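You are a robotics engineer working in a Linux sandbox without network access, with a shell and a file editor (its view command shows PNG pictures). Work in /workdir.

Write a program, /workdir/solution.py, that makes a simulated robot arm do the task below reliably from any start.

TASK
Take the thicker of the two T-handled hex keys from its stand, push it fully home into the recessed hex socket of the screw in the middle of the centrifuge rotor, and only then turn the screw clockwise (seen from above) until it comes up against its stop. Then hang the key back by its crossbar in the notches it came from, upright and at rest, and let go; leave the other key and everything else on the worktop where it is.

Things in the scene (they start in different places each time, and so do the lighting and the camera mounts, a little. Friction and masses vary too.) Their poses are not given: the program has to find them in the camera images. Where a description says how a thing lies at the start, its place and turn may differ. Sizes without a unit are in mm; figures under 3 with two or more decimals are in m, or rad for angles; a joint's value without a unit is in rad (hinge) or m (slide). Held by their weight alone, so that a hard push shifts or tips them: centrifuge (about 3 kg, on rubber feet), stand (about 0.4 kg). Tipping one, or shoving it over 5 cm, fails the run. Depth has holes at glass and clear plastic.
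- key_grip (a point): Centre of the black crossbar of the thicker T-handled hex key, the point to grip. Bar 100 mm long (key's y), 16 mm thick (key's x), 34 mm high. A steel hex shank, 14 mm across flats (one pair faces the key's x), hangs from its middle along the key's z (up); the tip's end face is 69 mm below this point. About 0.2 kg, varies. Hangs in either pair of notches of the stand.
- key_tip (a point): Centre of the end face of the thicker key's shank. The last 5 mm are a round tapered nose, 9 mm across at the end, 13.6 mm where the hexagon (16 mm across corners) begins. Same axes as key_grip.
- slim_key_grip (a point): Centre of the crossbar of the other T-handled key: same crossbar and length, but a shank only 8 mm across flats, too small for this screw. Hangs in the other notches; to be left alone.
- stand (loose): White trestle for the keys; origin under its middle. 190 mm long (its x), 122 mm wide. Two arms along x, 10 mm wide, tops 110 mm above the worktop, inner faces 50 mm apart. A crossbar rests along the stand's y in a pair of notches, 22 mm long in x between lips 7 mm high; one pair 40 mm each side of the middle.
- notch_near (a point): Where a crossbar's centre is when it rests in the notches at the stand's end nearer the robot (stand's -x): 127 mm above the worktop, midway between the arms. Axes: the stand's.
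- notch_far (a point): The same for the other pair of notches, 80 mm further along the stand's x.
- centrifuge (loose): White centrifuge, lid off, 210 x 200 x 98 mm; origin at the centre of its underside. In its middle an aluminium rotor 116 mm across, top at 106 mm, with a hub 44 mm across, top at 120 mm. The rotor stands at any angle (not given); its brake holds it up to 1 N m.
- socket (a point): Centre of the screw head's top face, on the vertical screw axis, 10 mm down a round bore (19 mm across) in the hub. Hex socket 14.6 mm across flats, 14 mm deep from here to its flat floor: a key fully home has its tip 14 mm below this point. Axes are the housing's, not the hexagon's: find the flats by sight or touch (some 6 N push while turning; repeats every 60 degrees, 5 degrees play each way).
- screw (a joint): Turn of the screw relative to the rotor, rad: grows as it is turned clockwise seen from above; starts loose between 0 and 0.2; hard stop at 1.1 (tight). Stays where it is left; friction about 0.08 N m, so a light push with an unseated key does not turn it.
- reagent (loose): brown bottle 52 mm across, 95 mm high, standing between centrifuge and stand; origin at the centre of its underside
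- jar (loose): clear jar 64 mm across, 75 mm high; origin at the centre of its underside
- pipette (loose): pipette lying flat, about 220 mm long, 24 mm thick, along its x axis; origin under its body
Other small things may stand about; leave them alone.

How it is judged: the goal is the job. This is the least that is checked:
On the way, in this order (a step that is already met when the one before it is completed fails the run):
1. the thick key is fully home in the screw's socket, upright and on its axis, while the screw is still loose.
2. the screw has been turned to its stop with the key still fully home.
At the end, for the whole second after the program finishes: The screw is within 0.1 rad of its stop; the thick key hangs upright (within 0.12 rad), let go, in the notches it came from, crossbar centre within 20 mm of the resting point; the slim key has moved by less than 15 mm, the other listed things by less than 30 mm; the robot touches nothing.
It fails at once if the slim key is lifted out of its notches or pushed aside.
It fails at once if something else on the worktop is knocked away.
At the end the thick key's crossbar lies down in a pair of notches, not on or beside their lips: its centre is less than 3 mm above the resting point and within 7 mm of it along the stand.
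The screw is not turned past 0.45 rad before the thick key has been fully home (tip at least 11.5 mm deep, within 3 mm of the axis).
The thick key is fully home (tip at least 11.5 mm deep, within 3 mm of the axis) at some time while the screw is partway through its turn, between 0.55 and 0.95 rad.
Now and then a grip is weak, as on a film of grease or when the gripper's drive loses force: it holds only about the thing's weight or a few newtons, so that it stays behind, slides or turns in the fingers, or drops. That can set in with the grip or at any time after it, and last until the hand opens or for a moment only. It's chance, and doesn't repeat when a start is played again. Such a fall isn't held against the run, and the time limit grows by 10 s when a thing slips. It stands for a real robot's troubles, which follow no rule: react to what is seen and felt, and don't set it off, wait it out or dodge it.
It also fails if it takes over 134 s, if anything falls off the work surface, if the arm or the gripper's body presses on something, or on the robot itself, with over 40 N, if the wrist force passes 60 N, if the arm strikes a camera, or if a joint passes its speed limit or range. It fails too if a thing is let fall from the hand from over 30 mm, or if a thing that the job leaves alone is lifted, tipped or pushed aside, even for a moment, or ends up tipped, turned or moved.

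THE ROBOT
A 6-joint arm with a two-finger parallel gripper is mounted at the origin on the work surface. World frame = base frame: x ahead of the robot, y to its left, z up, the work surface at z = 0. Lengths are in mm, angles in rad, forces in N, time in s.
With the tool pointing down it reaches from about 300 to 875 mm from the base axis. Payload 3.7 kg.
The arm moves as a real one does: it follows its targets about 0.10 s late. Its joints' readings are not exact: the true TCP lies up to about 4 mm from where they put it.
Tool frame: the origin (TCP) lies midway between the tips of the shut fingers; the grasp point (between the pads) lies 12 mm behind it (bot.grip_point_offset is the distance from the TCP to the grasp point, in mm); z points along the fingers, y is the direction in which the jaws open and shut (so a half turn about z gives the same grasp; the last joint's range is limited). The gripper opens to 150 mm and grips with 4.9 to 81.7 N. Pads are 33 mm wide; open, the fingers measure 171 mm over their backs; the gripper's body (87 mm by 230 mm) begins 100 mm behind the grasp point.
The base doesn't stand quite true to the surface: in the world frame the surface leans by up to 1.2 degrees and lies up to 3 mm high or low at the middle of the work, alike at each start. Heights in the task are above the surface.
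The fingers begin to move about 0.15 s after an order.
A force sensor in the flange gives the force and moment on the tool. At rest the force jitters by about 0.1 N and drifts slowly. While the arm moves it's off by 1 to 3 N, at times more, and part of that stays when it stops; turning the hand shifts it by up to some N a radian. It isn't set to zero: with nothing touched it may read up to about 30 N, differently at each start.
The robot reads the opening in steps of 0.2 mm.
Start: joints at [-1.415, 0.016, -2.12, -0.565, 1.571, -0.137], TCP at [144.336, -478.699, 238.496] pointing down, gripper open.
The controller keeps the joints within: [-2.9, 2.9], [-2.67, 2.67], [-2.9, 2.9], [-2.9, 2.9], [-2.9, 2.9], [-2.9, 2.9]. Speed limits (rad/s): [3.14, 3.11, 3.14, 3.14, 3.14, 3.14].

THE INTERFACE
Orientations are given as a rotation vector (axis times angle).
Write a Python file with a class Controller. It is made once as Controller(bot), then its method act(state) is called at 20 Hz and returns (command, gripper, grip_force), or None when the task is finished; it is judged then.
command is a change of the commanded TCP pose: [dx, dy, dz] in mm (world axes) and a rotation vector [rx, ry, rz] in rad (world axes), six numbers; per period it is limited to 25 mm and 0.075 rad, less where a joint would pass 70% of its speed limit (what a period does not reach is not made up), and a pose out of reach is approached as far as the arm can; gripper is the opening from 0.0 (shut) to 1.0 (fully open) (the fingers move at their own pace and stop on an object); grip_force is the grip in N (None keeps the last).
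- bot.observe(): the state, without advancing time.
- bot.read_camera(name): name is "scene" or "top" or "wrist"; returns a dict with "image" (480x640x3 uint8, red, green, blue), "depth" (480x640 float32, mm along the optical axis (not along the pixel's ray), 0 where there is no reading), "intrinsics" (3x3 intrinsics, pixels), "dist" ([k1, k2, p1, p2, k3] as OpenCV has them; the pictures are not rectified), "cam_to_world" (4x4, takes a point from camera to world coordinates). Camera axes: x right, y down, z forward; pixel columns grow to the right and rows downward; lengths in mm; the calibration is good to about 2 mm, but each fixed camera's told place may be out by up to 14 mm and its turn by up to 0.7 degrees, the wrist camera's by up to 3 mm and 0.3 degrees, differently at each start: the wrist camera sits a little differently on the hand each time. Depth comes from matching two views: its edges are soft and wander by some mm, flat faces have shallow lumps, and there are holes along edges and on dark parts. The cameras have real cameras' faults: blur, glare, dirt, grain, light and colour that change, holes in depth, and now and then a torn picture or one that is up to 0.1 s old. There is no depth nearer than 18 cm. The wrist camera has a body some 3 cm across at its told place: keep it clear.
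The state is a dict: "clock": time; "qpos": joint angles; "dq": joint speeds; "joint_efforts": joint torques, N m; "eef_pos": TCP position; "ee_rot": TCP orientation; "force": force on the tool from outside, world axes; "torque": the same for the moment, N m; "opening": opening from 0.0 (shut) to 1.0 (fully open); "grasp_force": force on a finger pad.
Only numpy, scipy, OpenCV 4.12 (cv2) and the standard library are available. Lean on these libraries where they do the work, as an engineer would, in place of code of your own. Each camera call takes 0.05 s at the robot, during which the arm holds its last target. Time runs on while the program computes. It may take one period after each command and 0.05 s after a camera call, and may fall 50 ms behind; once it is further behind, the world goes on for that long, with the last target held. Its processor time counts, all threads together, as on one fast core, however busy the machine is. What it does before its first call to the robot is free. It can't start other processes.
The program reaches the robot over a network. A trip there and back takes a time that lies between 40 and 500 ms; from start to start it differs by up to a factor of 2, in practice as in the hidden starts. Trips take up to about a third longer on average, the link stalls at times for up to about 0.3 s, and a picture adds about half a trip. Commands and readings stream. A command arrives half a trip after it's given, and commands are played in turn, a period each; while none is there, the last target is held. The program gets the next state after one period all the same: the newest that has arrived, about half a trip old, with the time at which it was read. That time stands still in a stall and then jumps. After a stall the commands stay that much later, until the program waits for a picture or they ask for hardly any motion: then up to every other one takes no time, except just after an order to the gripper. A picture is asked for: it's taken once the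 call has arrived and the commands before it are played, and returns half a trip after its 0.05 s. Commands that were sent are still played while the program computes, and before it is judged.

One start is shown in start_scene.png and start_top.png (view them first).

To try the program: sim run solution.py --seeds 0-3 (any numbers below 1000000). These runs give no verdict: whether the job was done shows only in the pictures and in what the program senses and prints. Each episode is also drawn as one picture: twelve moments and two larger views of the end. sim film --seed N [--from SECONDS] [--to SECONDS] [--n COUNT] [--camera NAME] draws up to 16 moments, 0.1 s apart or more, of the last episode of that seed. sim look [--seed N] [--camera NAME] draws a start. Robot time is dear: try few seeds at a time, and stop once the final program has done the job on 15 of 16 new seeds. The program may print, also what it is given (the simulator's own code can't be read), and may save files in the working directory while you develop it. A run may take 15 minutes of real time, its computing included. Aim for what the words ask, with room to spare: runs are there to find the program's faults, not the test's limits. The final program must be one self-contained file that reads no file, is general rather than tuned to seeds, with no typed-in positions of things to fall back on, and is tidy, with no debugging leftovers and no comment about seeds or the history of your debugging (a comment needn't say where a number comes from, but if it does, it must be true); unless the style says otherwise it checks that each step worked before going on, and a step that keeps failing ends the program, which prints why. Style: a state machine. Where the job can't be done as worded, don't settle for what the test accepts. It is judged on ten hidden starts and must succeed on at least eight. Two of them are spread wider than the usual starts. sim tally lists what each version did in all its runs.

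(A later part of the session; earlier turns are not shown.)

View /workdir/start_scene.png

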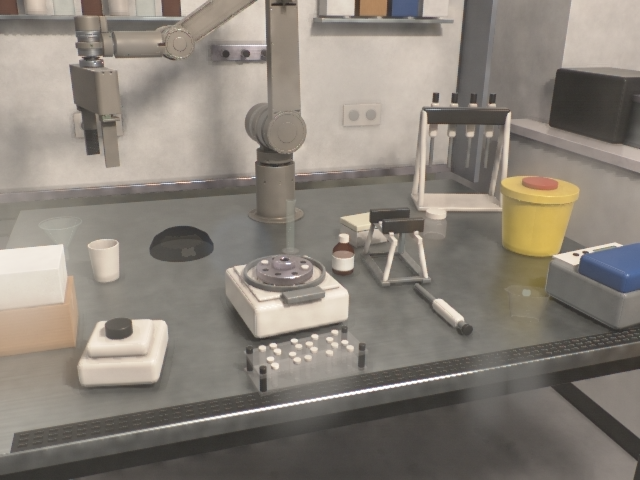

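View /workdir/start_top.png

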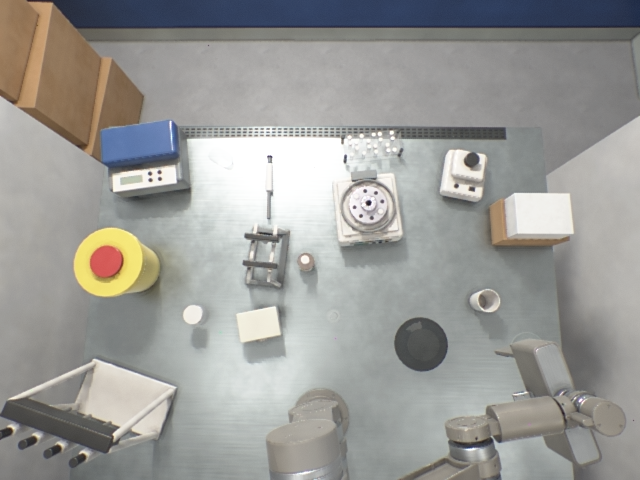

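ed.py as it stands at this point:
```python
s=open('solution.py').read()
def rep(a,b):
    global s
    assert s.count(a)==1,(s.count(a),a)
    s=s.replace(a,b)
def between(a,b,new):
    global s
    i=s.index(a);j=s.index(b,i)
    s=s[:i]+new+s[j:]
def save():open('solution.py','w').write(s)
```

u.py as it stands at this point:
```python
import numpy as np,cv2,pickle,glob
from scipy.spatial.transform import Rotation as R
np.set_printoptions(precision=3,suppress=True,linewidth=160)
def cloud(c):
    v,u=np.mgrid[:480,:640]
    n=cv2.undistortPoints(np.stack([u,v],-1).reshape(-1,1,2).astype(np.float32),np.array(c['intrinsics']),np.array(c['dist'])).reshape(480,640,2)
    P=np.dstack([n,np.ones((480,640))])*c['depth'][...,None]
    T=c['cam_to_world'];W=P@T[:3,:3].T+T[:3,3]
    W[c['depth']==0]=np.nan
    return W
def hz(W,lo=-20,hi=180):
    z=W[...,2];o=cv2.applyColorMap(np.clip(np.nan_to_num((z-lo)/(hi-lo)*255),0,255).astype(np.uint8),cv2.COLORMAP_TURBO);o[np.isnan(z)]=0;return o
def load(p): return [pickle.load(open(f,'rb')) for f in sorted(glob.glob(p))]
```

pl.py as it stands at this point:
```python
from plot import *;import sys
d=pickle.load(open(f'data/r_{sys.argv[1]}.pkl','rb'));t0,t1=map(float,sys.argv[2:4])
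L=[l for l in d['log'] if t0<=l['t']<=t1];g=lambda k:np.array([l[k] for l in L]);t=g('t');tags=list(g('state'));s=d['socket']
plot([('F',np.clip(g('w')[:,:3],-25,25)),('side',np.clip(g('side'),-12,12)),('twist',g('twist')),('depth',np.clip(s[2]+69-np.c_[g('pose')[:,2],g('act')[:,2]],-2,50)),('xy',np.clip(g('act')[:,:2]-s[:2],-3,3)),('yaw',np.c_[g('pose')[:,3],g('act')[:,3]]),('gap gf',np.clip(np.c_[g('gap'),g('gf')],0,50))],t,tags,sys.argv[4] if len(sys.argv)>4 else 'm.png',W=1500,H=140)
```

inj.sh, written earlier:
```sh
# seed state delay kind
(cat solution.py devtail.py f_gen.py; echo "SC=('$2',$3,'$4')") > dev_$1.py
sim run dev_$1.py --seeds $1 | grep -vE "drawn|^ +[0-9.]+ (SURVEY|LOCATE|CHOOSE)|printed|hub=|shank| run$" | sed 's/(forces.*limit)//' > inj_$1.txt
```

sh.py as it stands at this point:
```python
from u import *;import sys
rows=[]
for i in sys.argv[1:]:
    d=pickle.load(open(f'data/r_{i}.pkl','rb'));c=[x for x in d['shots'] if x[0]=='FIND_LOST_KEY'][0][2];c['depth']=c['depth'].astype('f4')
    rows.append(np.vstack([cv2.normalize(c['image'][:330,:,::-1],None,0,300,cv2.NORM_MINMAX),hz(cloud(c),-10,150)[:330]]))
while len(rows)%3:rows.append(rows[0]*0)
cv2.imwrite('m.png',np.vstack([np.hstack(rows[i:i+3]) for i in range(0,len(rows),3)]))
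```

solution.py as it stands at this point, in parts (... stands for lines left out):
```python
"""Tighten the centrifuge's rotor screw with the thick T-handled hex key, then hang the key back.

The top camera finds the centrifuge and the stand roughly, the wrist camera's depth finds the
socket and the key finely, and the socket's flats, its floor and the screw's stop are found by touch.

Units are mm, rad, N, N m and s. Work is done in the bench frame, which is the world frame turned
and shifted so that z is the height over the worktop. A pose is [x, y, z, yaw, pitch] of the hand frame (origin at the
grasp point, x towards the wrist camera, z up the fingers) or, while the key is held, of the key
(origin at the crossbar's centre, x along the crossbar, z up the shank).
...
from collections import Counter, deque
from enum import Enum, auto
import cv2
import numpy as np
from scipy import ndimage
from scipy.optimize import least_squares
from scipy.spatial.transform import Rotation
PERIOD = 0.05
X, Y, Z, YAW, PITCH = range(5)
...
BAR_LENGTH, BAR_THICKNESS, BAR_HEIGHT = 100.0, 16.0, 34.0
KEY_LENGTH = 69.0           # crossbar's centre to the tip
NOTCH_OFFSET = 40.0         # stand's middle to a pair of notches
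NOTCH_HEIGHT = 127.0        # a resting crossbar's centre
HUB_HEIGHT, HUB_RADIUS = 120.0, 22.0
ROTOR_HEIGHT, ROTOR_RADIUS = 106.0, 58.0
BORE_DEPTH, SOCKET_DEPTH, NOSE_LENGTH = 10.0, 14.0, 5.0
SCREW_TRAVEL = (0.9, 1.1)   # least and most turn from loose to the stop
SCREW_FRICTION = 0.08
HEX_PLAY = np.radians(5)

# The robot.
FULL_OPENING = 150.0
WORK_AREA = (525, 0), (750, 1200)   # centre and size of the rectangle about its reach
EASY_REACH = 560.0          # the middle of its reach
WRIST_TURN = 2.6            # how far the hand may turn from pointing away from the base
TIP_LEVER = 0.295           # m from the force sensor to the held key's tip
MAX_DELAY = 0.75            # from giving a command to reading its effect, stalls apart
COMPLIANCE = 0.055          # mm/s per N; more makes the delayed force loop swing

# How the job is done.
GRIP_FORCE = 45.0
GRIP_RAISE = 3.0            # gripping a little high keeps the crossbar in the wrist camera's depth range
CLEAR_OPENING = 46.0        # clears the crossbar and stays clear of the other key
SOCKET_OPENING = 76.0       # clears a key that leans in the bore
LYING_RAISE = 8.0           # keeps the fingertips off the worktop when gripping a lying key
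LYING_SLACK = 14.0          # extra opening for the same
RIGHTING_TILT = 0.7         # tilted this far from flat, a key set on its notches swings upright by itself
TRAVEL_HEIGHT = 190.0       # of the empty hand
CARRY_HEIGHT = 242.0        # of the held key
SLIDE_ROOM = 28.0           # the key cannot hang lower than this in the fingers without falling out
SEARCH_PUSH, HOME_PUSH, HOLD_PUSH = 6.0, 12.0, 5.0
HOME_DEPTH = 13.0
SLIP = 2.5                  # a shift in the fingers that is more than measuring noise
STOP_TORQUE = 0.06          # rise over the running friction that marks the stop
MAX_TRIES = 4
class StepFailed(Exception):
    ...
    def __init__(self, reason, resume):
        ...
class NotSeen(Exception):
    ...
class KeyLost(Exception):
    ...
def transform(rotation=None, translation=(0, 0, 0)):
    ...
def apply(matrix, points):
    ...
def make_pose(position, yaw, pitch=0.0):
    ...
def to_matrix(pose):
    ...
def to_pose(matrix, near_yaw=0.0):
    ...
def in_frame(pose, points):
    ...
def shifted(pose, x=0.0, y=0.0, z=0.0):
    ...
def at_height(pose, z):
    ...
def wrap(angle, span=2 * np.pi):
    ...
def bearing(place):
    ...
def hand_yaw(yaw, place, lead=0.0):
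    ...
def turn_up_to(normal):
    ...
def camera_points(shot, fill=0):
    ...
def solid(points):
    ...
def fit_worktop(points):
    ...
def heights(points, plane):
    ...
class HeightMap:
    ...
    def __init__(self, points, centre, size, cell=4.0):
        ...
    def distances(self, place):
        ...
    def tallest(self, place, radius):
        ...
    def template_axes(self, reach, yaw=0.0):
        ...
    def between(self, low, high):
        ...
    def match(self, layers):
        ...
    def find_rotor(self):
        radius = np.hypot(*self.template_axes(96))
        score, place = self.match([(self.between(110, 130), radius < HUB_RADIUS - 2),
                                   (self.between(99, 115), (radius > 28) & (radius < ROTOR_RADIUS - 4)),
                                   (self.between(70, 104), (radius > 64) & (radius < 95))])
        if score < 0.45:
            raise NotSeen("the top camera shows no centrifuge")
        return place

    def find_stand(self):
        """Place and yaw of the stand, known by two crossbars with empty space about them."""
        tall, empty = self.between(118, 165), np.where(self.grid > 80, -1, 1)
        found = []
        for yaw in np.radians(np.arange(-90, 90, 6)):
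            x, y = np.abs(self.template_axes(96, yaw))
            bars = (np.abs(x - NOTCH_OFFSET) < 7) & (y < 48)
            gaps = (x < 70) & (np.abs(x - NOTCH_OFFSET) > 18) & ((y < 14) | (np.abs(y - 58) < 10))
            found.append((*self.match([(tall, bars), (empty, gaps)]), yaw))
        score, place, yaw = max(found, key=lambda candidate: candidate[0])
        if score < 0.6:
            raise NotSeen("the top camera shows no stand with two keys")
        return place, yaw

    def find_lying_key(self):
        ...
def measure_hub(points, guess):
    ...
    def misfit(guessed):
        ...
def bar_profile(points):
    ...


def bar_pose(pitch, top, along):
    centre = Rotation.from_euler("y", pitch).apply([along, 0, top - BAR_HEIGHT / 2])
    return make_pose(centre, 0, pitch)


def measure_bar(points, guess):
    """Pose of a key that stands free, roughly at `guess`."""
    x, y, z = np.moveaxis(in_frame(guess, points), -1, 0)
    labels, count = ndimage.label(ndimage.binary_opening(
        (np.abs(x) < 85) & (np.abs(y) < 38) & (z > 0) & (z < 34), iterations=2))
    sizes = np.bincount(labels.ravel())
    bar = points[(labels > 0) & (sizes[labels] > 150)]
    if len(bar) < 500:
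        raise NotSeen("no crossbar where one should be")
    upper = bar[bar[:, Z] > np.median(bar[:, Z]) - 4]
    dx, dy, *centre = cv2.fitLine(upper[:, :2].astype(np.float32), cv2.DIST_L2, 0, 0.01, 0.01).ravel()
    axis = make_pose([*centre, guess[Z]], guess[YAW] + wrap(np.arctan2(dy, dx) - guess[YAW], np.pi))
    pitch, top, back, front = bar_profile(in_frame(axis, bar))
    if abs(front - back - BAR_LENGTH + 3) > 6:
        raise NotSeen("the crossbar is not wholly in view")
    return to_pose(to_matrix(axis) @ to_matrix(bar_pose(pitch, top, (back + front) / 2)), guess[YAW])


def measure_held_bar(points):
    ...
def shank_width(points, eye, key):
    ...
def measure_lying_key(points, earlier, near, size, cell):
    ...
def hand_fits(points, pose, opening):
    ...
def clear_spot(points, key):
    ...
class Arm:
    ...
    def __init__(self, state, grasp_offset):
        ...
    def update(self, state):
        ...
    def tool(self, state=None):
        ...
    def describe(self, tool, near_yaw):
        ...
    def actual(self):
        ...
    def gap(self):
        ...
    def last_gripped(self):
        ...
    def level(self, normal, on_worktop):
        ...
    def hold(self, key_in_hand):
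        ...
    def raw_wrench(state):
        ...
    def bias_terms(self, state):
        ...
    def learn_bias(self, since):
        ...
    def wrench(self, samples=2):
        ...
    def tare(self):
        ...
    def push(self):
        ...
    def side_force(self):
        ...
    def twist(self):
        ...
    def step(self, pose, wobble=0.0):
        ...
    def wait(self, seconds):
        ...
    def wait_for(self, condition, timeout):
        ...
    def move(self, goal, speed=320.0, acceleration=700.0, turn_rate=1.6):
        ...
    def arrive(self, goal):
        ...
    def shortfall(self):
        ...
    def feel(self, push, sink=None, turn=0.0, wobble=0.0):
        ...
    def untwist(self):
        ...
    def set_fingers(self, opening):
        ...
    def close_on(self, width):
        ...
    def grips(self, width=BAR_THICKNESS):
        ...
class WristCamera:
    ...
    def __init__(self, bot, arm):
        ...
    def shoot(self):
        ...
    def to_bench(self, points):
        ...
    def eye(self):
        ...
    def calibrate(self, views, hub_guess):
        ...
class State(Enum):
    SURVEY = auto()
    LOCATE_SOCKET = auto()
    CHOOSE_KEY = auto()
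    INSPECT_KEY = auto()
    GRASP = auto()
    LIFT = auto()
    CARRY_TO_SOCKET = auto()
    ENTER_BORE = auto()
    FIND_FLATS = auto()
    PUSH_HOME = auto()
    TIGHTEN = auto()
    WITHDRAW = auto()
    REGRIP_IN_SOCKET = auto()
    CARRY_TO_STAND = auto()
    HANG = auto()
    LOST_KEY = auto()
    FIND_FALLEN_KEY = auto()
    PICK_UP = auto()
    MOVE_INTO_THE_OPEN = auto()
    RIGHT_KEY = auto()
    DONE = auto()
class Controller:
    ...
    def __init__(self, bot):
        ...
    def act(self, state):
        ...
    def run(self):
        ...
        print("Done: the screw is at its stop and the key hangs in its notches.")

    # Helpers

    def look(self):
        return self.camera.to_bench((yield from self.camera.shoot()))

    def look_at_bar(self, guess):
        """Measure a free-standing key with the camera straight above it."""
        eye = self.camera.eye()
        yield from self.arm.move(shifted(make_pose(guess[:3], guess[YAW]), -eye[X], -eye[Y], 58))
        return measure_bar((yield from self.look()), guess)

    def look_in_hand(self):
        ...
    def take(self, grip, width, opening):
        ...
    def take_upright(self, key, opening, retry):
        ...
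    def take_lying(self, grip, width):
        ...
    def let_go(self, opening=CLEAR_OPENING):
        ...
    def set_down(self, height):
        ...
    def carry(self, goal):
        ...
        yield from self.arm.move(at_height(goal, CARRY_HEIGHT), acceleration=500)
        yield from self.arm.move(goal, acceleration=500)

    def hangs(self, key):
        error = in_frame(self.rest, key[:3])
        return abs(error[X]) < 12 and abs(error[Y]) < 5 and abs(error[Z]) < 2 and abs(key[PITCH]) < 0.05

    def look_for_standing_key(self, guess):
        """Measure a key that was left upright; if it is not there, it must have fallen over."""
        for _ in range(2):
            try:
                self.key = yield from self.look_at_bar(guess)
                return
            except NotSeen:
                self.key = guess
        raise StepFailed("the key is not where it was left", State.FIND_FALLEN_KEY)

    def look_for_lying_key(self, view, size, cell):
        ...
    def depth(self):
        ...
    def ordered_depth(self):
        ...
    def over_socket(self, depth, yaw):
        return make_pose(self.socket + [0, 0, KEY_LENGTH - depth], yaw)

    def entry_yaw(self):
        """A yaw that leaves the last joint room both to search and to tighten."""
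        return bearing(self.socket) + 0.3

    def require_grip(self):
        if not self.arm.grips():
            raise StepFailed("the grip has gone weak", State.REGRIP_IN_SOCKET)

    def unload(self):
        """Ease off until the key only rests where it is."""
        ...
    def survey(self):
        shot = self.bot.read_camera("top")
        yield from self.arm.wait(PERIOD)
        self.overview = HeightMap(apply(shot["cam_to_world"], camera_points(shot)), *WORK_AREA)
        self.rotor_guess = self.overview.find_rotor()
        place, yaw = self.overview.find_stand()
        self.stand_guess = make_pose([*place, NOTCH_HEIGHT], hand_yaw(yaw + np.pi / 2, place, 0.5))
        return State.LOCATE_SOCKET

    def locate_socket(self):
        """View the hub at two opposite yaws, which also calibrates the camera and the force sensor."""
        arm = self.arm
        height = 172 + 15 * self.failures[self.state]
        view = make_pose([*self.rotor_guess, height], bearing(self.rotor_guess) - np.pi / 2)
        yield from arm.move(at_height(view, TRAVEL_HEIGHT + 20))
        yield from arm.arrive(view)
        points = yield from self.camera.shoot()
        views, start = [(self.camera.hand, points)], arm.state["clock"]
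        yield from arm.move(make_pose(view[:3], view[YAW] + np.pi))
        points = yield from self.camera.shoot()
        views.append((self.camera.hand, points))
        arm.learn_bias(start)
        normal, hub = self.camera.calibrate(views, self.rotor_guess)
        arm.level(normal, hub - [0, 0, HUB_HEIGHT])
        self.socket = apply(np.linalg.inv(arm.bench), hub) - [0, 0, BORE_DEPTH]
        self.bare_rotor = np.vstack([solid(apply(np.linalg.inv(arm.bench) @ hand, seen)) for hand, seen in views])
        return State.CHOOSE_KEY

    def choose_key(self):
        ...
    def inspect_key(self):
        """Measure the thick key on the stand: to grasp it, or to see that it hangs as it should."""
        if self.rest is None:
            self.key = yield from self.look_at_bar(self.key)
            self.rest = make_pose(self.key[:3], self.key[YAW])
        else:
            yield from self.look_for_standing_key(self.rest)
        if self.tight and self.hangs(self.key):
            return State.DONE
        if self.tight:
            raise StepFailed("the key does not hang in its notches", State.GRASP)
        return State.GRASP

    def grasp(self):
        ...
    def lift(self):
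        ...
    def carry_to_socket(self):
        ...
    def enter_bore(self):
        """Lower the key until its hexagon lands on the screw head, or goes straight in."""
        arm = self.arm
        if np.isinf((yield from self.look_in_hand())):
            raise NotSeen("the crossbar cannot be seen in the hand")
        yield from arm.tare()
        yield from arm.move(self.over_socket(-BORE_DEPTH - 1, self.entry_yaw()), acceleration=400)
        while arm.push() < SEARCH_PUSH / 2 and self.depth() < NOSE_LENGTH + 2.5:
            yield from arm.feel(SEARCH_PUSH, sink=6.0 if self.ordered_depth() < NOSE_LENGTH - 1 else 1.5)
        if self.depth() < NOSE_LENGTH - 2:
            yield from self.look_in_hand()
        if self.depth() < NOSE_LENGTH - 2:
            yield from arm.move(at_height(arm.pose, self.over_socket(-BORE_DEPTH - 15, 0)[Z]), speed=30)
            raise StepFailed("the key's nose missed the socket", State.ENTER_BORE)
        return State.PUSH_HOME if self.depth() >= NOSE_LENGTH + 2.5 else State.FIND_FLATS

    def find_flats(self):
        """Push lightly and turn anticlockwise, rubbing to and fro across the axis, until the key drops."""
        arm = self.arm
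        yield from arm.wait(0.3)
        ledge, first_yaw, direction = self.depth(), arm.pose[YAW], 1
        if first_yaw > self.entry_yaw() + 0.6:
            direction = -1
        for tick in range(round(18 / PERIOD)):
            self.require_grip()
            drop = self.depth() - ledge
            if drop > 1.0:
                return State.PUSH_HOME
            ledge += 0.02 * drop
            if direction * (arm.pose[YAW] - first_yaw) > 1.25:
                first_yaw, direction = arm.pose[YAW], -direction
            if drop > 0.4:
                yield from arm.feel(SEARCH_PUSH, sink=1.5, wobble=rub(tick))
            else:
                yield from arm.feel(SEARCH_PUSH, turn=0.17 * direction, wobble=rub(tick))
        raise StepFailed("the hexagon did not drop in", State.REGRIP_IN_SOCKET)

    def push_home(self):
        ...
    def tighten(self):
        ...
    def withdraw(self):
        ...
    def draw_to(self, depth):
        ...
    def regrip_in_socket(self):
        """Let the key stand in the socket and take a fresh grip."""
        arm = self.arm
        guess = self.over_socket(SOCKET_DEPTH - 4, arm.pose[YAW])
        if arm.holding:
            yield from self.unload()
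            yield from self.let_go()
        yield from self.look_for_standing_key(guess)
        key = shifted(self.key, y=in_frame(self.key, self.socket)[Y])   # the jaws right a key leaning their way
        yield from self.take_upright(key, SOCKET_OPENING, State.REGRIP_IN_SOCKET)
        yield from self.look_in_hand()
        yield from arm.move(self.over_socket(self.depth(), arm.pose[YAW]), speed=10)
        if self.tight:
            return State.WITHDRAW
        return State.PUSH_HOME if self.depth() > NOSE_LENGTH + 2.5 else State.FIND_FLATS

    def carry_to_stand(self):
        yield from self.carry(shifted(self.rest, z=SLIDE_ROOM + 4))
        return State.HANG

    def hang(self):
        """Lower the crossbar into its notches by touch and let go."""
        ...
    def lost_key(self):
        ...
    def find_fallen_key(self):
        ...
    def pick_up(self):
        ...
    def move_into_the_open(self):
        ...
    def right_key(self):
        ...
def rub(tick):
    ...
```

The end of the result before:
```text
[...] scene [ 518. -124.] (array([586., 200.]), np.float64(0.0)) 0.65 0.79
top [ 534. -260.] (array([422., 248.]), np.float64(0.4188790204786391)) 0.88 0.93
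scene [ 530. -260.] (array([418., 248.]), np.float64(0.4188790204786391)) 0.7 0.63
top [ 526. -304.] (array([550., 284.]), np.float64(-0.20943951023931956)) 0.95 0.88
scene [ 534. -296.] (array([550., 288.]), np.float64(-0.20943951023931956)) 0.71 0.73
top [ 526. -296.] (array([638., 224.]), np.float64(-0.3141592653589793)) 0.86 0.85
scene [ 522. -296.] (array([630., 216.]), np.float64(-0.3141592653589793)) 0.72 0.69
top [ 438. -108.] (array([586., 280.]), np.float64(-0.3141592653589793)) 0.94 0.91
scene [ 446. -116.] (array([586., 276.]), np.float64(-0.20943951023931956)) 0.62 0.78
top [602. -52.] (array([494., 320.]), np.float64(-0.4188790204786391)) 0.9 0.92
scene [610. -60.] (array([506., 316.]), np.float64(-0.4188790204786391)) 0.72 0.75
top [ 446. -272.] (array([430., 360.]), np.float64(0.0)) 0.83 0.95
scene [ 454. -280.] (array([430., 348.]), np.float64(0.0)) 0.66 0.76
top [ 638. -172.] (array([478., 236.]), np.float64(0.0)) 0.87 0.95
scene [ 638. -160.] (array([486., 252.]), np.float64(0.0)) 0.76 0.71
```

```bash
cd /workdir; python3 - <<'E'
from ed import *
import ed
rep('''        shot = self.bot.read_camera("top")''','''        """Find the centrifuge and the stand roughly, with the other fixed camera if one fails."""
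        shot = self.bot.read_camera(("top", "scene")[self.failures[self.state] % 2])''')
rep("the top camera shows no centrifuge","no centrifuge is seen on the worktop")
rep("the top camera shows no stand with two keys","no stand with two keys is seen on the worktop")
rep("""        return State.CHOOSE_KEY""","""        self.stand_guess[:2] += self.socket[:2] - self.rotor_guess      # the fixed camera's error
        return State.CHOOSE_KEY""")
rep("The top camera finds","A fixed camera finds")
save()
E
bash inj.sh 17 LIFT 0.1 open; bash inj.sh 18 ENTER_BORE 0.3 open; bash inj.sh 21 CARRY_TO_STAND 2.5 open; bash inj.sh 22 CARRY_TO_SOCKET 0.7 open; cat inj_{17,18,21,22}.txt | grep -v weak=
```

```text
seed 17: ran (72.86 s, 0.33 s of it while the program computed)
  peaks : {'wrist_N': 10.3, 'joint_speed': 0.43}
    13.4 INSPECT_KEY
           bar=[540.2  188.51 126.11   1.6   -0.  ]
    15.4 GRASP
    18.1 LIFT
    FAULT ('LIFT', 0.1, 'open') 18.1583
    LIFT: the key slipped in the fingers; going on with INSPECT_KEY.
           held_bar=[  0.2    0.   -18.52   0.     0.01]
    21.4 INSPECT_KEY
           bar=[539.72 187.29 126.23   1.61   0.  ]
    23.0 GRASP
    25.5 LIFT
           held_bar=[ 1.82  0.   -2.25  0.    0.01]
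    27.0 CARRY_TO_SOCKET
    31.3 ENTER_BORE
           held_bar=[ 0.65  0.   -2.24  0.    0.  ]
    38.5 PUSH_HOME depth 7.5 off [ 0.1  -0.08] yaw -0.25
           held_bar=[ 1.87  0.   -2.22  0.    0.01]
    42.2 TIGHTEN depth 13.8 off [ 1.47 -0.65] yaw -0.37
    53.9 WITHDRAW depth 13.7 off [ 0.3  -1.02] yaw -1.72
           held_bar=[ 1.87  0.   -2.21  0.    0.01]
    58.0 CARRY_TO_STAND
    63.5 HANG
           held_bar=[ 1.26  0.   -2.27  0.    0.01]
    69.6 INSPECT_KEY
    Done: the screw is at its stop and the key hangs in its notches.
           bar=[541.08 187.93 126.11   1.6    0.  ]
    71.3 DONE
    id 36107601688
seed 18: stopped at 134.01 s: out of time (134.01 s, 1.53 s of it while the program computed)
  peaks : {'wrist_N': 55.69, 'joint_speed': 0.47}
    15.4 INSPECT_KEY
           bar=[435.02 390.97 125.75   1.33   0.  ]
    17.7 GRASP
    20.7 LIFT
           held_bar=[ 0.69  0.   -2.48  0.   -0.  ]
    22.5 CARRY_TO_SOCKET
    27.1 ENTER_BORE
    FAULT ('ENTER_BORE', 0.3, 'open') 27.4
    ENTER_BORE: the key left the fingers; going on with LOST_KEY.
           held_bar=[ 0.59  0.   -2.49  0.    0.  ]
    29.1 LOST_KEY
    30.8 REGRIP_IN_SOCKET
    REGRIP_IN_SOCKET: the fingers did not close firmly on the crossbar; going on with REGRIP_IN_SOCKET.
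    REGRIP_IN_SOCKET: the key is not where it was left; going on with FIND_FALLEN_KEY.
           bar=[ 509.78 -230.43  160.85   -0.03   -0.02]
    41.0 FIND_FALLEN_KEY
    43.3 PICK_UP
    51.6 RIGHT_KEY
    66.9 INSPECT_KEY
           bar=[435.2  391.79 125.74   1.36   0.  ]
    69.8 GRASP
    72.7 LIFT
           held_bar=[ 0.53  0.   -2.13  0.   -0.  ]
    74.4 CARRY_TO_SOCKET
    79.1 ENTER_BORE
           held_bar=[ 0.61  0.   -2.11  0.    0.  ]
    85.0 FIND_FLATS depth 4.0 off [0.46 0.17] yaw -0.07
    FIND_FLATS: the hexagon did not drop in; going on with REGRIP_IN_SOCKET.
    103.3 REGRIP_IN_SOCKET
    REGRIP_IN_SOCKET: the key is not where it was left; going on with FIND_FALLEN_KEY.
    109.1 FIND_FALLEN_KEY
    111.2 PICK_UP
    119.5 RIGHT_KEY
    id 19236772674
seed 21: ran (75.04 s, 1.31 s of it while the program computed)
  peaks : {'wrist_N': 14.96, 'joint_speed': 0.51}
    14.5 INSPECT_KEY
           bar=[657.28 140.21 127.05   0.64  -0.  ]
    17.1 GRASP
    20.0 LIFT
           held_bar=[ 0.9   0.   -2.06  0.    0.  ]
    21.7 CARRY_TO_SOCKET
    25.6 ENTER_BORE
           held_bar=[ 0.34  0.   -2.07  0.    0.  ]
    32.0 FIND_FLATS depth 5.4 off [ 0.71 -0.17] yaw -0.02
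    36.3 PUSH_HOME depth 7.3 off [0.52 0.14] yaw 0.42
           held_bar=[ 0.89  0.   -2.08  0.    0.01]
    40.3 TIGHTEN depth 14.2 off [1.05 0.22] yaw 0.44
    47.4 WITHDRAW depth 14.2 off [ 0.73 -0.14] yaw -0.54
           held_bar=[ 0.95  0.   -2.05  0.    0.  ]
    51.8 CARRY_TO_STAND
    FAULT ('CARRY_TO_STAND', 2.5, 'open') 54.3
    CARRY_TO_STAND: the key left the fingers; going on with LOST_KEY.
    55.6 LOST_KEY
    57.5 INSPECT_KEY
    INSPECT_KEY: the key is not where it was left; going on with FIND_FALLEN_KEY.
    60.7 FIND_FALLEN_KEY
    FIND_FALLEN_KEY: no key is seen lying flat; going on with FIND_FALLEN_KEY.
    FIND_FALLEN_KEY: no key is seen lying flat; going on with FIND_FALLEN_KEY.
    FIND_FALLEN_KEY: no key is seen lying flat; going on with FIND_FALLEN_KEY.
    Giving up, FIND_FALLEN_KEY keeps failing: no key is seen lying flat.
    73.2 FIND_FALLEN_KEY
    id 76841828880
seed 22: ran (74.68 s, 0.33 s of it while the program computed)
  peaks : {'wrist_N': 13.26, 'joint_speed': 0.43}
    13.9 INSPECT_KEY
           bar=[487.56 347.31 126.24   2.32  -0.  ]
    15.9 GRASP
    18.6 LIFT
           held_bar=[ 0.98  0.   -2.5   0.    0.  ]
    20.2 CARRY_TO_SOCKET
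    FAULT ('CARRY_TO_SOCKET', 0.7, 'open') 20.9083
    CARRY_TO_SOCKET: the key left the fingers; going on with LOST_KEY.
    22.0 LOST_KEY
    23.6 INSPECT_KEY
           bar=[490.3  344.3  126.23   2.31   0.01]
    25.6 GRASP
    28.0 LIFT
           held_bar=[ 0.39  0.   -2.46  0.   -0.  ]
    29.5 CARRY_TO_SOCKET
    34.0 ENTER_BORE
           held_bar=[ 0.38  0.   -2.43  0.   -0.  ]
    41.3 PUSH_HOME depth 7.6 off [ 0.1  -0.01] yaw -0.08
           held_bar=[ 0.96  0.   -2.4   0.   -0.  ]
    45.1 TIGHTEN depth 14.1 off [ 1.22 -0.33] yaw -0.08
    54.8 WITHDRAW depth 14.0 off [ 0.56 -0.6 ] yaw -1.26
           held_bar=[ 0.34  0.   -2.4   0.   -0.  ]
    58.9 CARRY_TO_STAND
    64.7 HANG
           held_bar=[ 0.57  0.   -2.43  0.   -0.  ]
    71.3 INSPECT_KEY
    Done: the screw is at its stop and the key hangs in its notches.
           bar=[488.68 347.04 126.22   2.33   0.  ]
    73.1 DONE
    id 62591745111
```

```bash
cd /workdir; python3 - <<'E'
from u import *
rows=[]
for i,sel in(('19236772674',('REGRIP_IN_SOCKET','FIND_FALLEN_KEY','ENTER_BORE')),('76841828880',('INSPECT_KEY','FIND_FALLEN_KEY'))):
    d=pickle.load(open(f'data/r_{i}.pkl','rb'))
    for st,n,c,t in d['shots']:
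        if st in sel and t>29:
            c['depth']=c['depth'].astype('f4');a=cv2.normalize(c['image'][80:330,170:490,::-1],None,0,300,cv2.NORM_MINMAX);cv2.putText(a,f'{st[:8]} {t:.0f}',(5,15),0,.5,(0,0,255))
            rows.append(np.vstack([a,hz(cloud(c),-10,200)[80:330,170:490]]))
while len(rows)%6:rows.append(rows[0]*0)
cv2.imwrite('m.png',np.vstack([np.hstack(rows[i:i+6]) for i in range(0,len(rows),6)]))
E
python3 pl.py 19236772674 27 105 m0.png
```

View /workdir/m.png

View /workdir/m0.png

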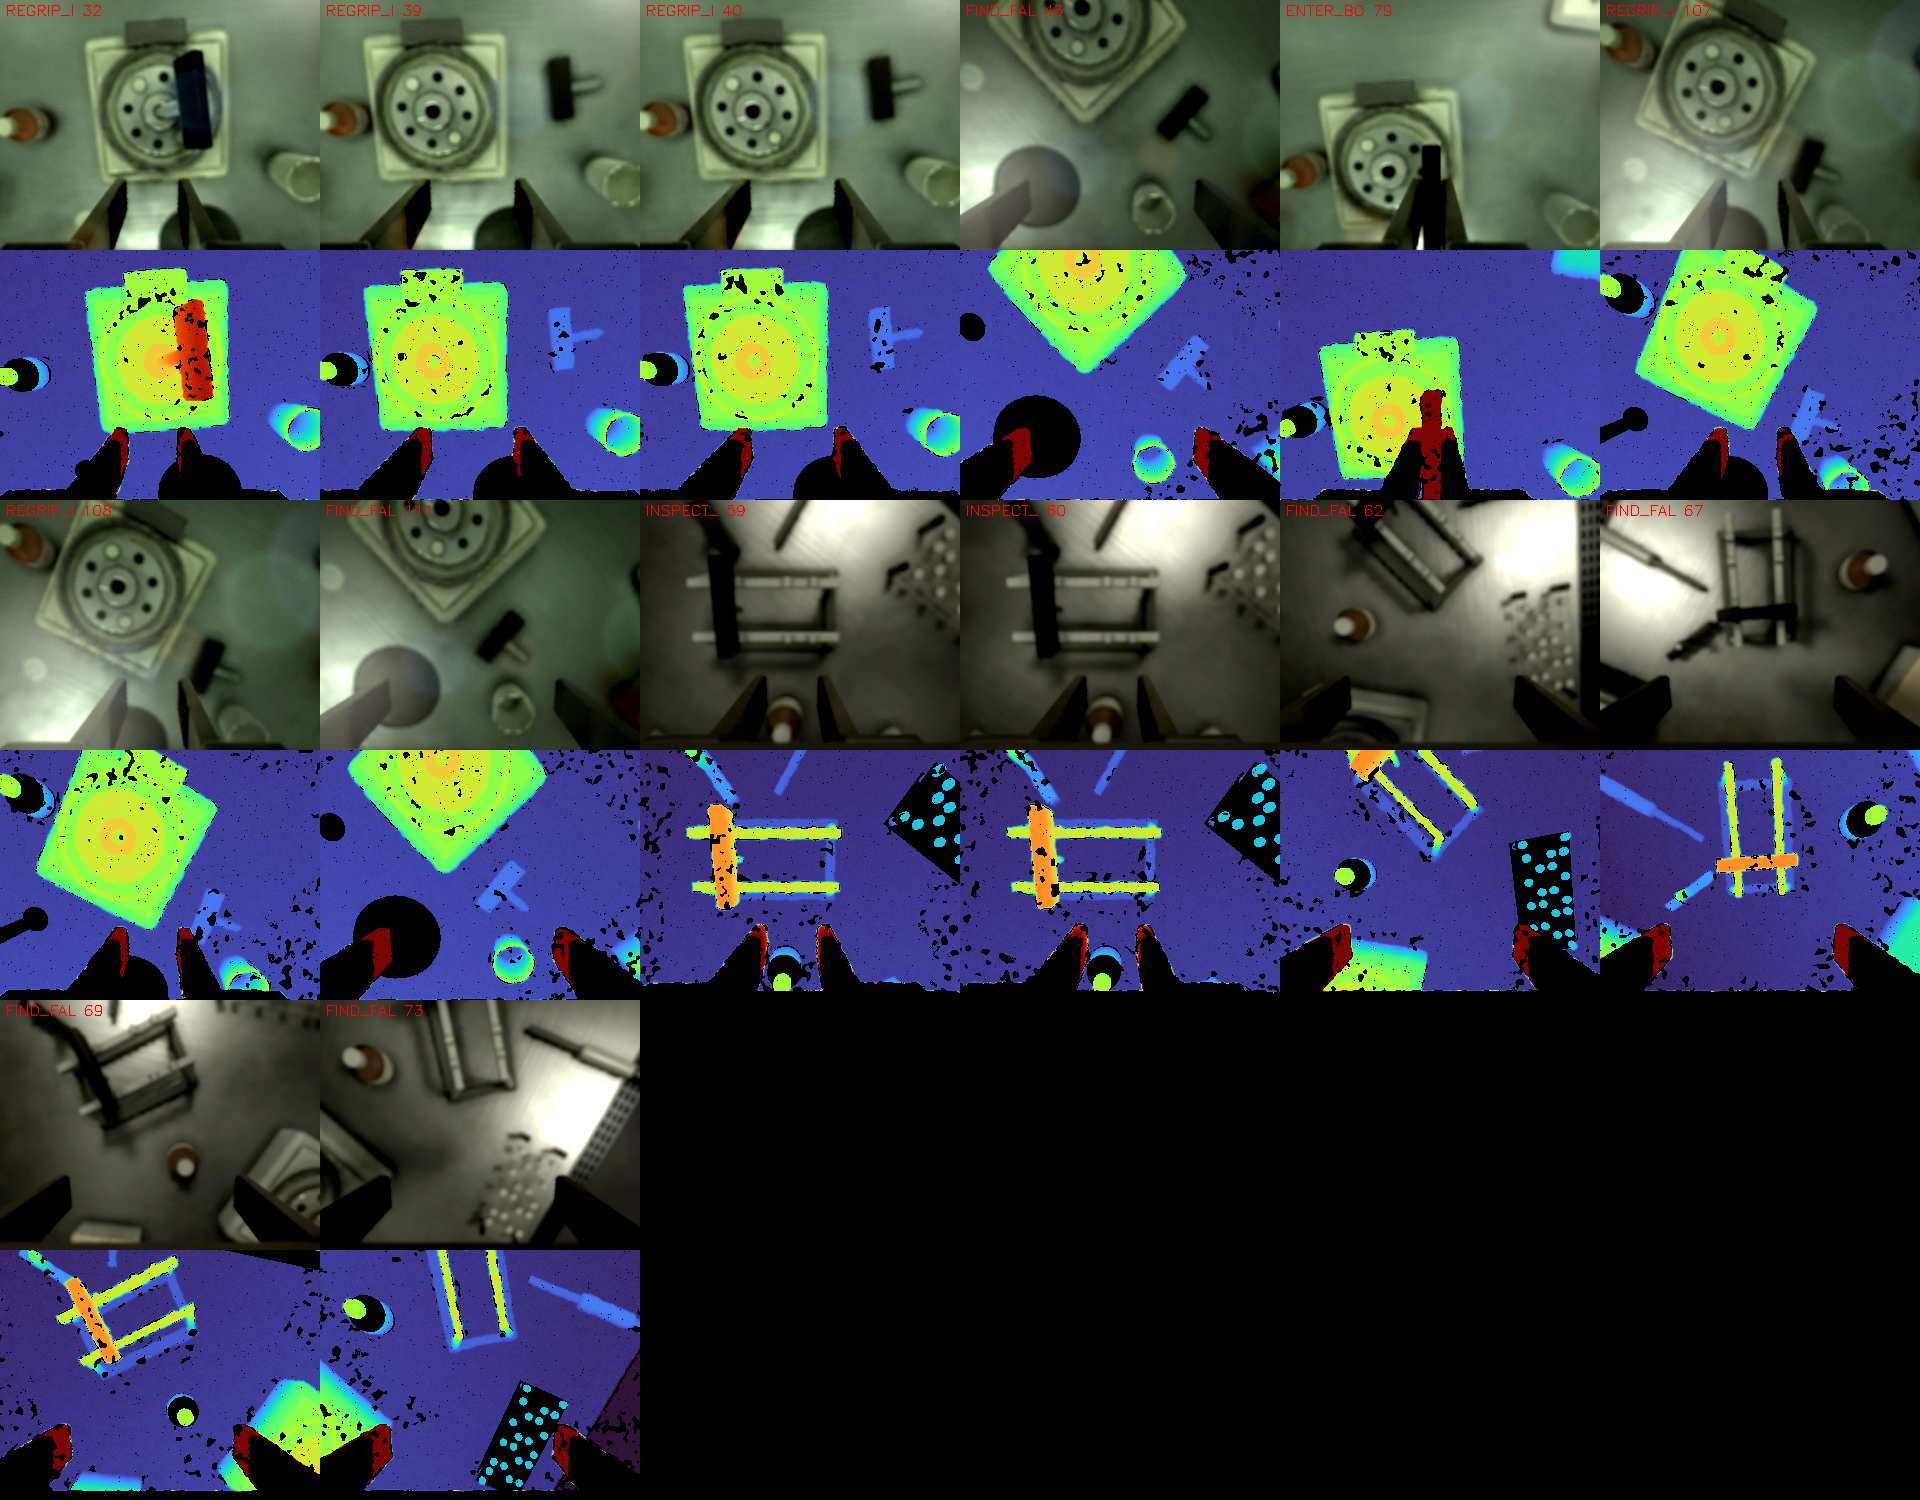

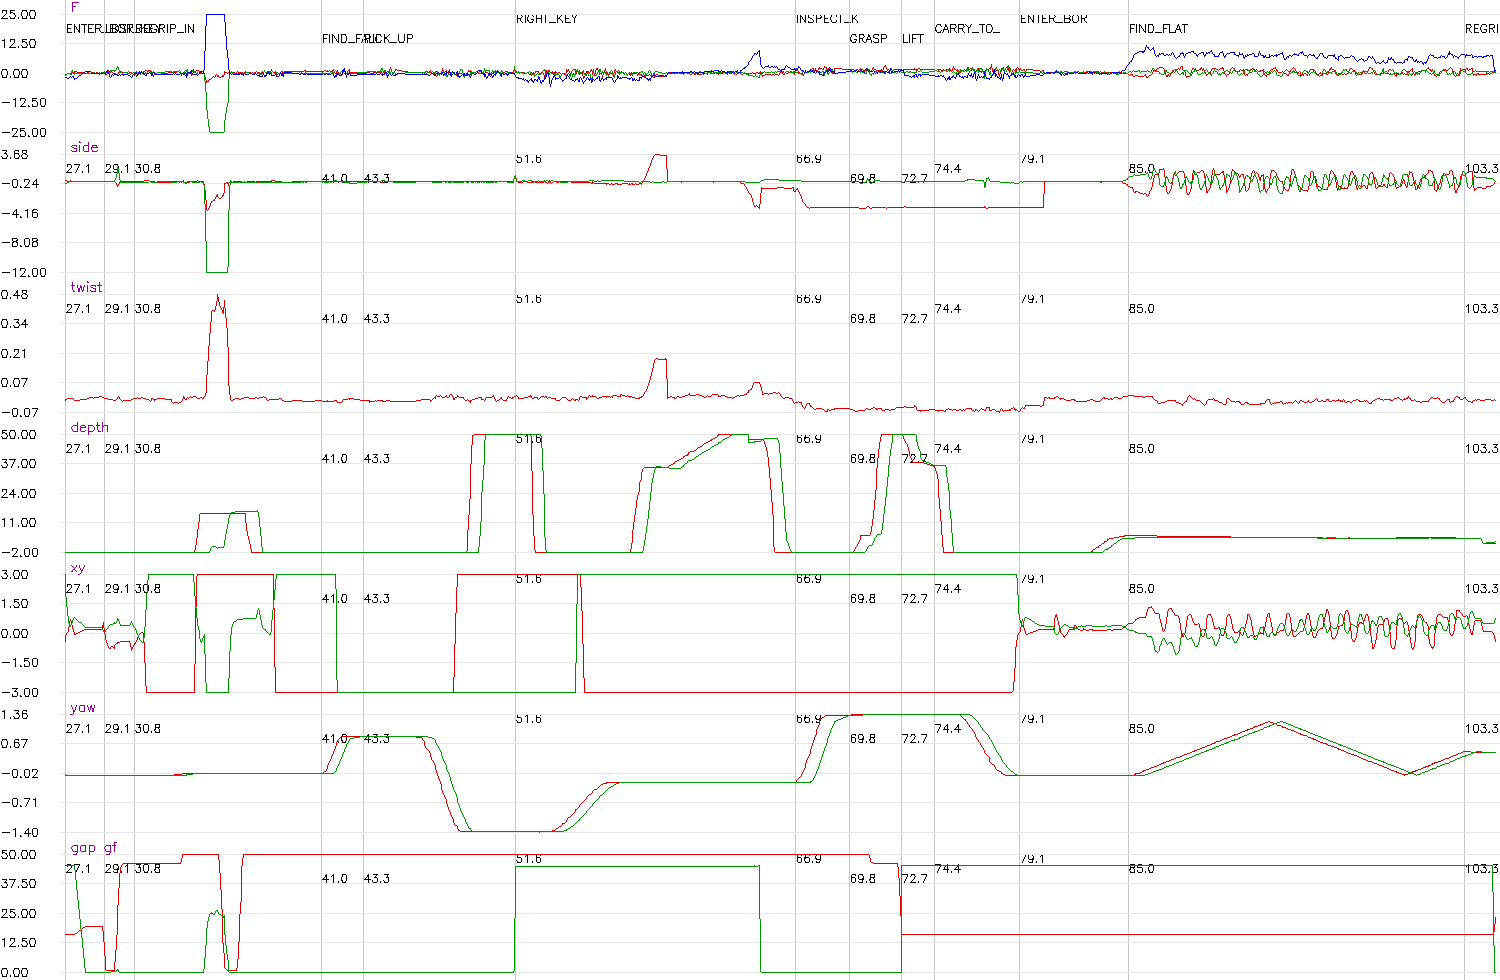

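```bash
cd /workdir; python3 - <<'E'
from ed import *
import ed
rep('''def measure_bar(points, guess):
    """Pose of a key that stands free, roughly at `guess`."""
''','''def measure_bar(points, guess, room=ROOM_ON_STAND):
    """Pose of a key that stands free, roughly at `guess`, with nothing else in the `room` about it."""
    beside, below = room
''')
rep("(np.abs(y) < 38) & (z > 0) & (z < 34)","(np.abs(y) < beside) & (z > -below) & (z < 34)")
rep("SCREW_TRAVEL = ","ROOM_ON_STAND = (38.0, 0.0)     # empty space beside and below a crossbar's centre\nROOM_IN_SOCKET = (75.0, 22.0)\nSCREW_TRAVEL = ")
rep("def look_at_bar(self, guess):","def look_at_bar(self, guess, room=ROOM_ON_STAND):")
rep("return measure_bar((yield from self.look()), guess)","return measure_bar((yield from self.look()), guess, room)")
rep("def look_for_standing_key(self, guess):","def look_for_standing_key(self, guess, room):")
rep("self.key = yield from self.look_at_bar(guess)","self.key = yield from self.look_at_bar(guess, room)")
rep("look_for_standing_key(self.rest)","look_for_standing_key(self.rest, ROOM_ON_STAND)")
rep("SOCKET_OPENING = 76.0 ","SOCKET_OPENING = 140.0")
between("        yield from self.look_for_standing_key(guess)","    def carry_to_stand",'''        yield from self.look_for_standing_key(guess, ROOM_IN_SOCKET)
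        # The jaws close about the socket's axis and so raise a key that leans their way.
        lean = in_frame(self.key, self.socket)[Y]
        key = shifted(self.key, y=lean, z=KEY_LENGTH - np.sqrt(max(KEY_LENGTH ** 2 - lean ** 2, 0)))
        yield from self.take_upright(key, SOCKET_OPENING, State.REGRIP_IN_SOCKET)
        yield from self.look_in_hand()
        tip = apply(to_matrix(arm.pose), np.array([0, 0, -KEY_LENGTH]))
        depth = self.socket[Z] - tip[Z]
        if depth < NOSE_LENGTH - 2:
            yield from arm.move(make_pose(tip + [0, 0, KEY_LENGTH + 2], arm.pose[YAW]), speed=20)
            yield from self.back_out()
            return State.CARRY_TO_STAND if self.tight else State.ENTER_BORE
        yield from arm.move(self.over_socket(depth, arm.pose[YAW]), speed=12)
        if self.tight:
            return State.WITHDRAW
        return State.PUSH_HOME if depth > NOSE_LENGTH + 2.5 else State.FIND_FLATS

''')
rep("""            yield from arm.move(at_height(arm.pose, self.over_socket(-BORE_DEPTH - 15, 0)[Z]), speed=30)
""","            yield from self.back_out()\n")
rep("""        raise StepFailed("the hexagon did not drop in", State.REGRIP_IN_SOCKET)""","""        yield from self.back_out()
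        raise StepFailed("the hexagon did not drop in", State.ENTER_BORE)""")
rep("    def require_grip",'''    def back_out(self):
        """Lift a key that is not seated straight out of the bore."""
        yield from self.arm.move(shifted(self.arm.pose, z=self.ordered_depth() + BORE_DEPTH + 15), speed=30)

    def require_grip''')
rep("        yield from arm.move(self.over_socket(-BORE_DEPTH - 1, self.entry_yaw()), acceleration=400)\n        while","        yield from arm.move(self.over_socket(-BORE_DEPTH - 1, self.entry_yaw()), acceleration=400)\n        while")
save()
E
python3 - <<'E'
from u import *;import solution as S
d=pickle.load(open('data/r_19236772674.pkl','rb'));c=[x for x in d['shots'] if x[0]=='REGRIP_IN_SOCKET'][0][2];c['depth']=c['depth'].astype('f4')
P=S.apply(np.linalg.inv(d['bench'])@c['cam_to_world']@np.linalg.inv(d['mount'])@d['corr']@d['mount'],S.camera_points(c,5))
k=S.measure_bar(P,S.make_pose(d['socket']+[0,0,59],-.07),S.ROOM_IN_SOCKET);print(k,d['socket'],S.in_frame(k,d['socket']))
E
bash inj.sh 18 ENTER_BORE 0.3 open; bash inj.sh 19 ENTER_BORE 2.0 open;bash inj.sh 23 ENTER_BORE 3 drive; cat inj_{18,19,23}.txt | grep -v weak=
```

```text
[ 508.133 -234.078  164.084    0.039    0.08 ] [ 502.229 -196.311  109.992] [ -0.103  37.97  -54.272]
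seed 18: ran (69.72 s, 0.51 s of it while the program computed)
  peaks : {'wrist_N': 33.96, 'joint_speed': 0.43}
    15.4 INSPECT_KEY
           bar=[434.73 391.17 125.64   1.33   0.  ]
    17.8 GRASP
    20.8 LIFT
           held_bar=[ 0.69  0.   -2.11  0.    0.  ]
    22.6 CARRY_TO_SOCKET
    27.2 ENTER_BORE
    FAULT ('ENTER_BORE', 0.3, 'open') 27.5333
    ENTER_BORE: the key left the fingers; going on with LOST_KEY.
           held_bar=[ 0.6   0.   -2.08  0.    0.  ]
    29.4 LOST_KEY
    31.1 REGRIP_IN_SOCKET
           bar=[ 502.64 -196.4   164.52   -0.45   -0.  ] held_bar=[ 0.65  0.   -2.36  0.    0.  ]
    37.9 PUSH_HOME depth 13.9 off [ 1.03 -0.08] yaw -0.45
           held_bar=[ 0.56  0.   -2.35  0.    0.  ]
    40.5 TIGHTEN depth 14.1 off [ 0.95 -0.18] yaw -0.45
    49.3 WITHDRAW depth 14.0 off [-0.04 -0.35] yaw -1.57
           held_bar=[ 0.58  0.   -2.35  0.    0.  ]
    53.8 CARRY_TO_STAND
    58.8 HANG
           held_bar=[ 0.65  0.   -2.38  0.    0.  ]
    65.9 INSPECT_KEY
    Done: the screw is at its stop and the key hangs in its notches.
           bar=[435.42 390.68 125.61   1.32   0.01]
    68.0 DONE
    id 16884245229
seed 19: ran (69.48 s, 0.29 s of it while the program computed)
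  peaks : {'wrist_N': 17.23, 'joint_speed': 0.43}
    14.8 INSPECT_KEY
           bar=[360.67 269.04 125.22   2.1    0.01]
    17.2 GRASP
    19.8 LIFT
           held_bar=[-0.34  0.   -2.63  0.   -0.  ]
    21.4 CARRY_TO_SOCKET
    25.9 ENTER_BORE
    FAULT ('ENTER_BORE', 2.0, 'open') 27.9333
           held_bar=[-0.05  0.   -2.63  0.    0.  ] held_bar=[  0.15   0.   -24.56   0.     0.03]
    30.0 PUSH_HOME depth 14.4 off [ 1.82 -0.56] yaw -0.09
           held_bar=[  0.05   0.   -24.48   0.     0.03]
    30.8 TIGHTEN depth 14.3 off [ 1.71 -0.55] yaw -0.09
    39.3 WITHDRAW depth 14.1 off [-0.22 -0.04] yaw -1.19
    WITHDRAW: the key stayed behind; going on with REGRIP_IN_SOCKET.
           held_bar=[  0.9    0.   -24.52   0.    -0.01]
    41.7 REGRIP_IN_SOCKET
           bar=[ 565.35 -235.3   164.62   -1.08   -0.  ] held_bar=[ 0.76  0.   -2.68  0.   -0.  ]
    50.0 WITHDRAW depth 14.0 off [ 0.38 -0.36] yaw -1.08
           held_bar=[ 0.89  0.   -2.73  0.   -0.  ]
    54.3 CARRY_TO_STAND
    59.8 HANG
           held_bar=[ 0.89  0.   -2.66  0.    0.  ]
    66.2 INSPECT_KEY
    Done: the screw is at its stop and the key hangs in its notches.
           bar=[361.87 269.61 125.22   2.1    0.  ]
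    67.9 DONE
    id 93666798490
seed 23: ran (76.1 s, 0.26 s of it while the program computed)
  peaks : {'wrist_N': 10.03, 'joint_speed': 0.43}
    14.2 INSPECT_KEY
           bar=[418.82 309.83 125.72   1.3    0.  ]
    16.7 GRASP
    19.7 LIFT
           held_bar=[ 1.56  0.   -2.62  0.    0.  ]
    21.4 CARRY_TO_SOCKET
    25.7 ENTER_BORE
    FAULT ('ENTER_BORE', 3, 'drive') 28.7333
           held_bar=[ 1.12  0.   -2.58  0.    0.  ]
    32.1 FIND_FLATS depth 5.3 off [0.48 0.1 ] yaw -0.08
    FIND_FLATS: the grip has gone weak; going on with REGRIP_IN_SOCKET.
    32.3 REGRIP_IN_SOCKET
           bar=[ 484.96 -196.82  170.49   -0.09   -0.28] held_bar=[-1.55  0.   -3.01  0.   -0.01]
    43.3 FIND_FLATS depth 5.3 off [-2.64  0.24] yaw -0.09
    44.9 PUSH_HOME depth 6.8 off [0.2  0.57] yaw 0.02
           held_bar=[-1.97  0.   -3.03  0.   -0.01]
    49.5 TIGHTEN depth 13.3 off [-0.21  0.17] yaw 0.19
    56.8 WITHDRAW depth 13.6 off [-0.19  0.3 ] yaw -0.79
           held_bar=[-1.55  0.   -3.08  0.   -0.01]
    61.1 CARRY_TO_STAND
    65.6 HANG
           held_bar=[-2.12  0.   -2.98  0.   -0.  ]
    72.5 INSPECT_KEY
    Done: the screw is at its stop and the key hangs in its notches.
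           bar=[419.71 309.95 125.67   1.3    0.  ]
    74.4 DONE
    id 87259385992
```

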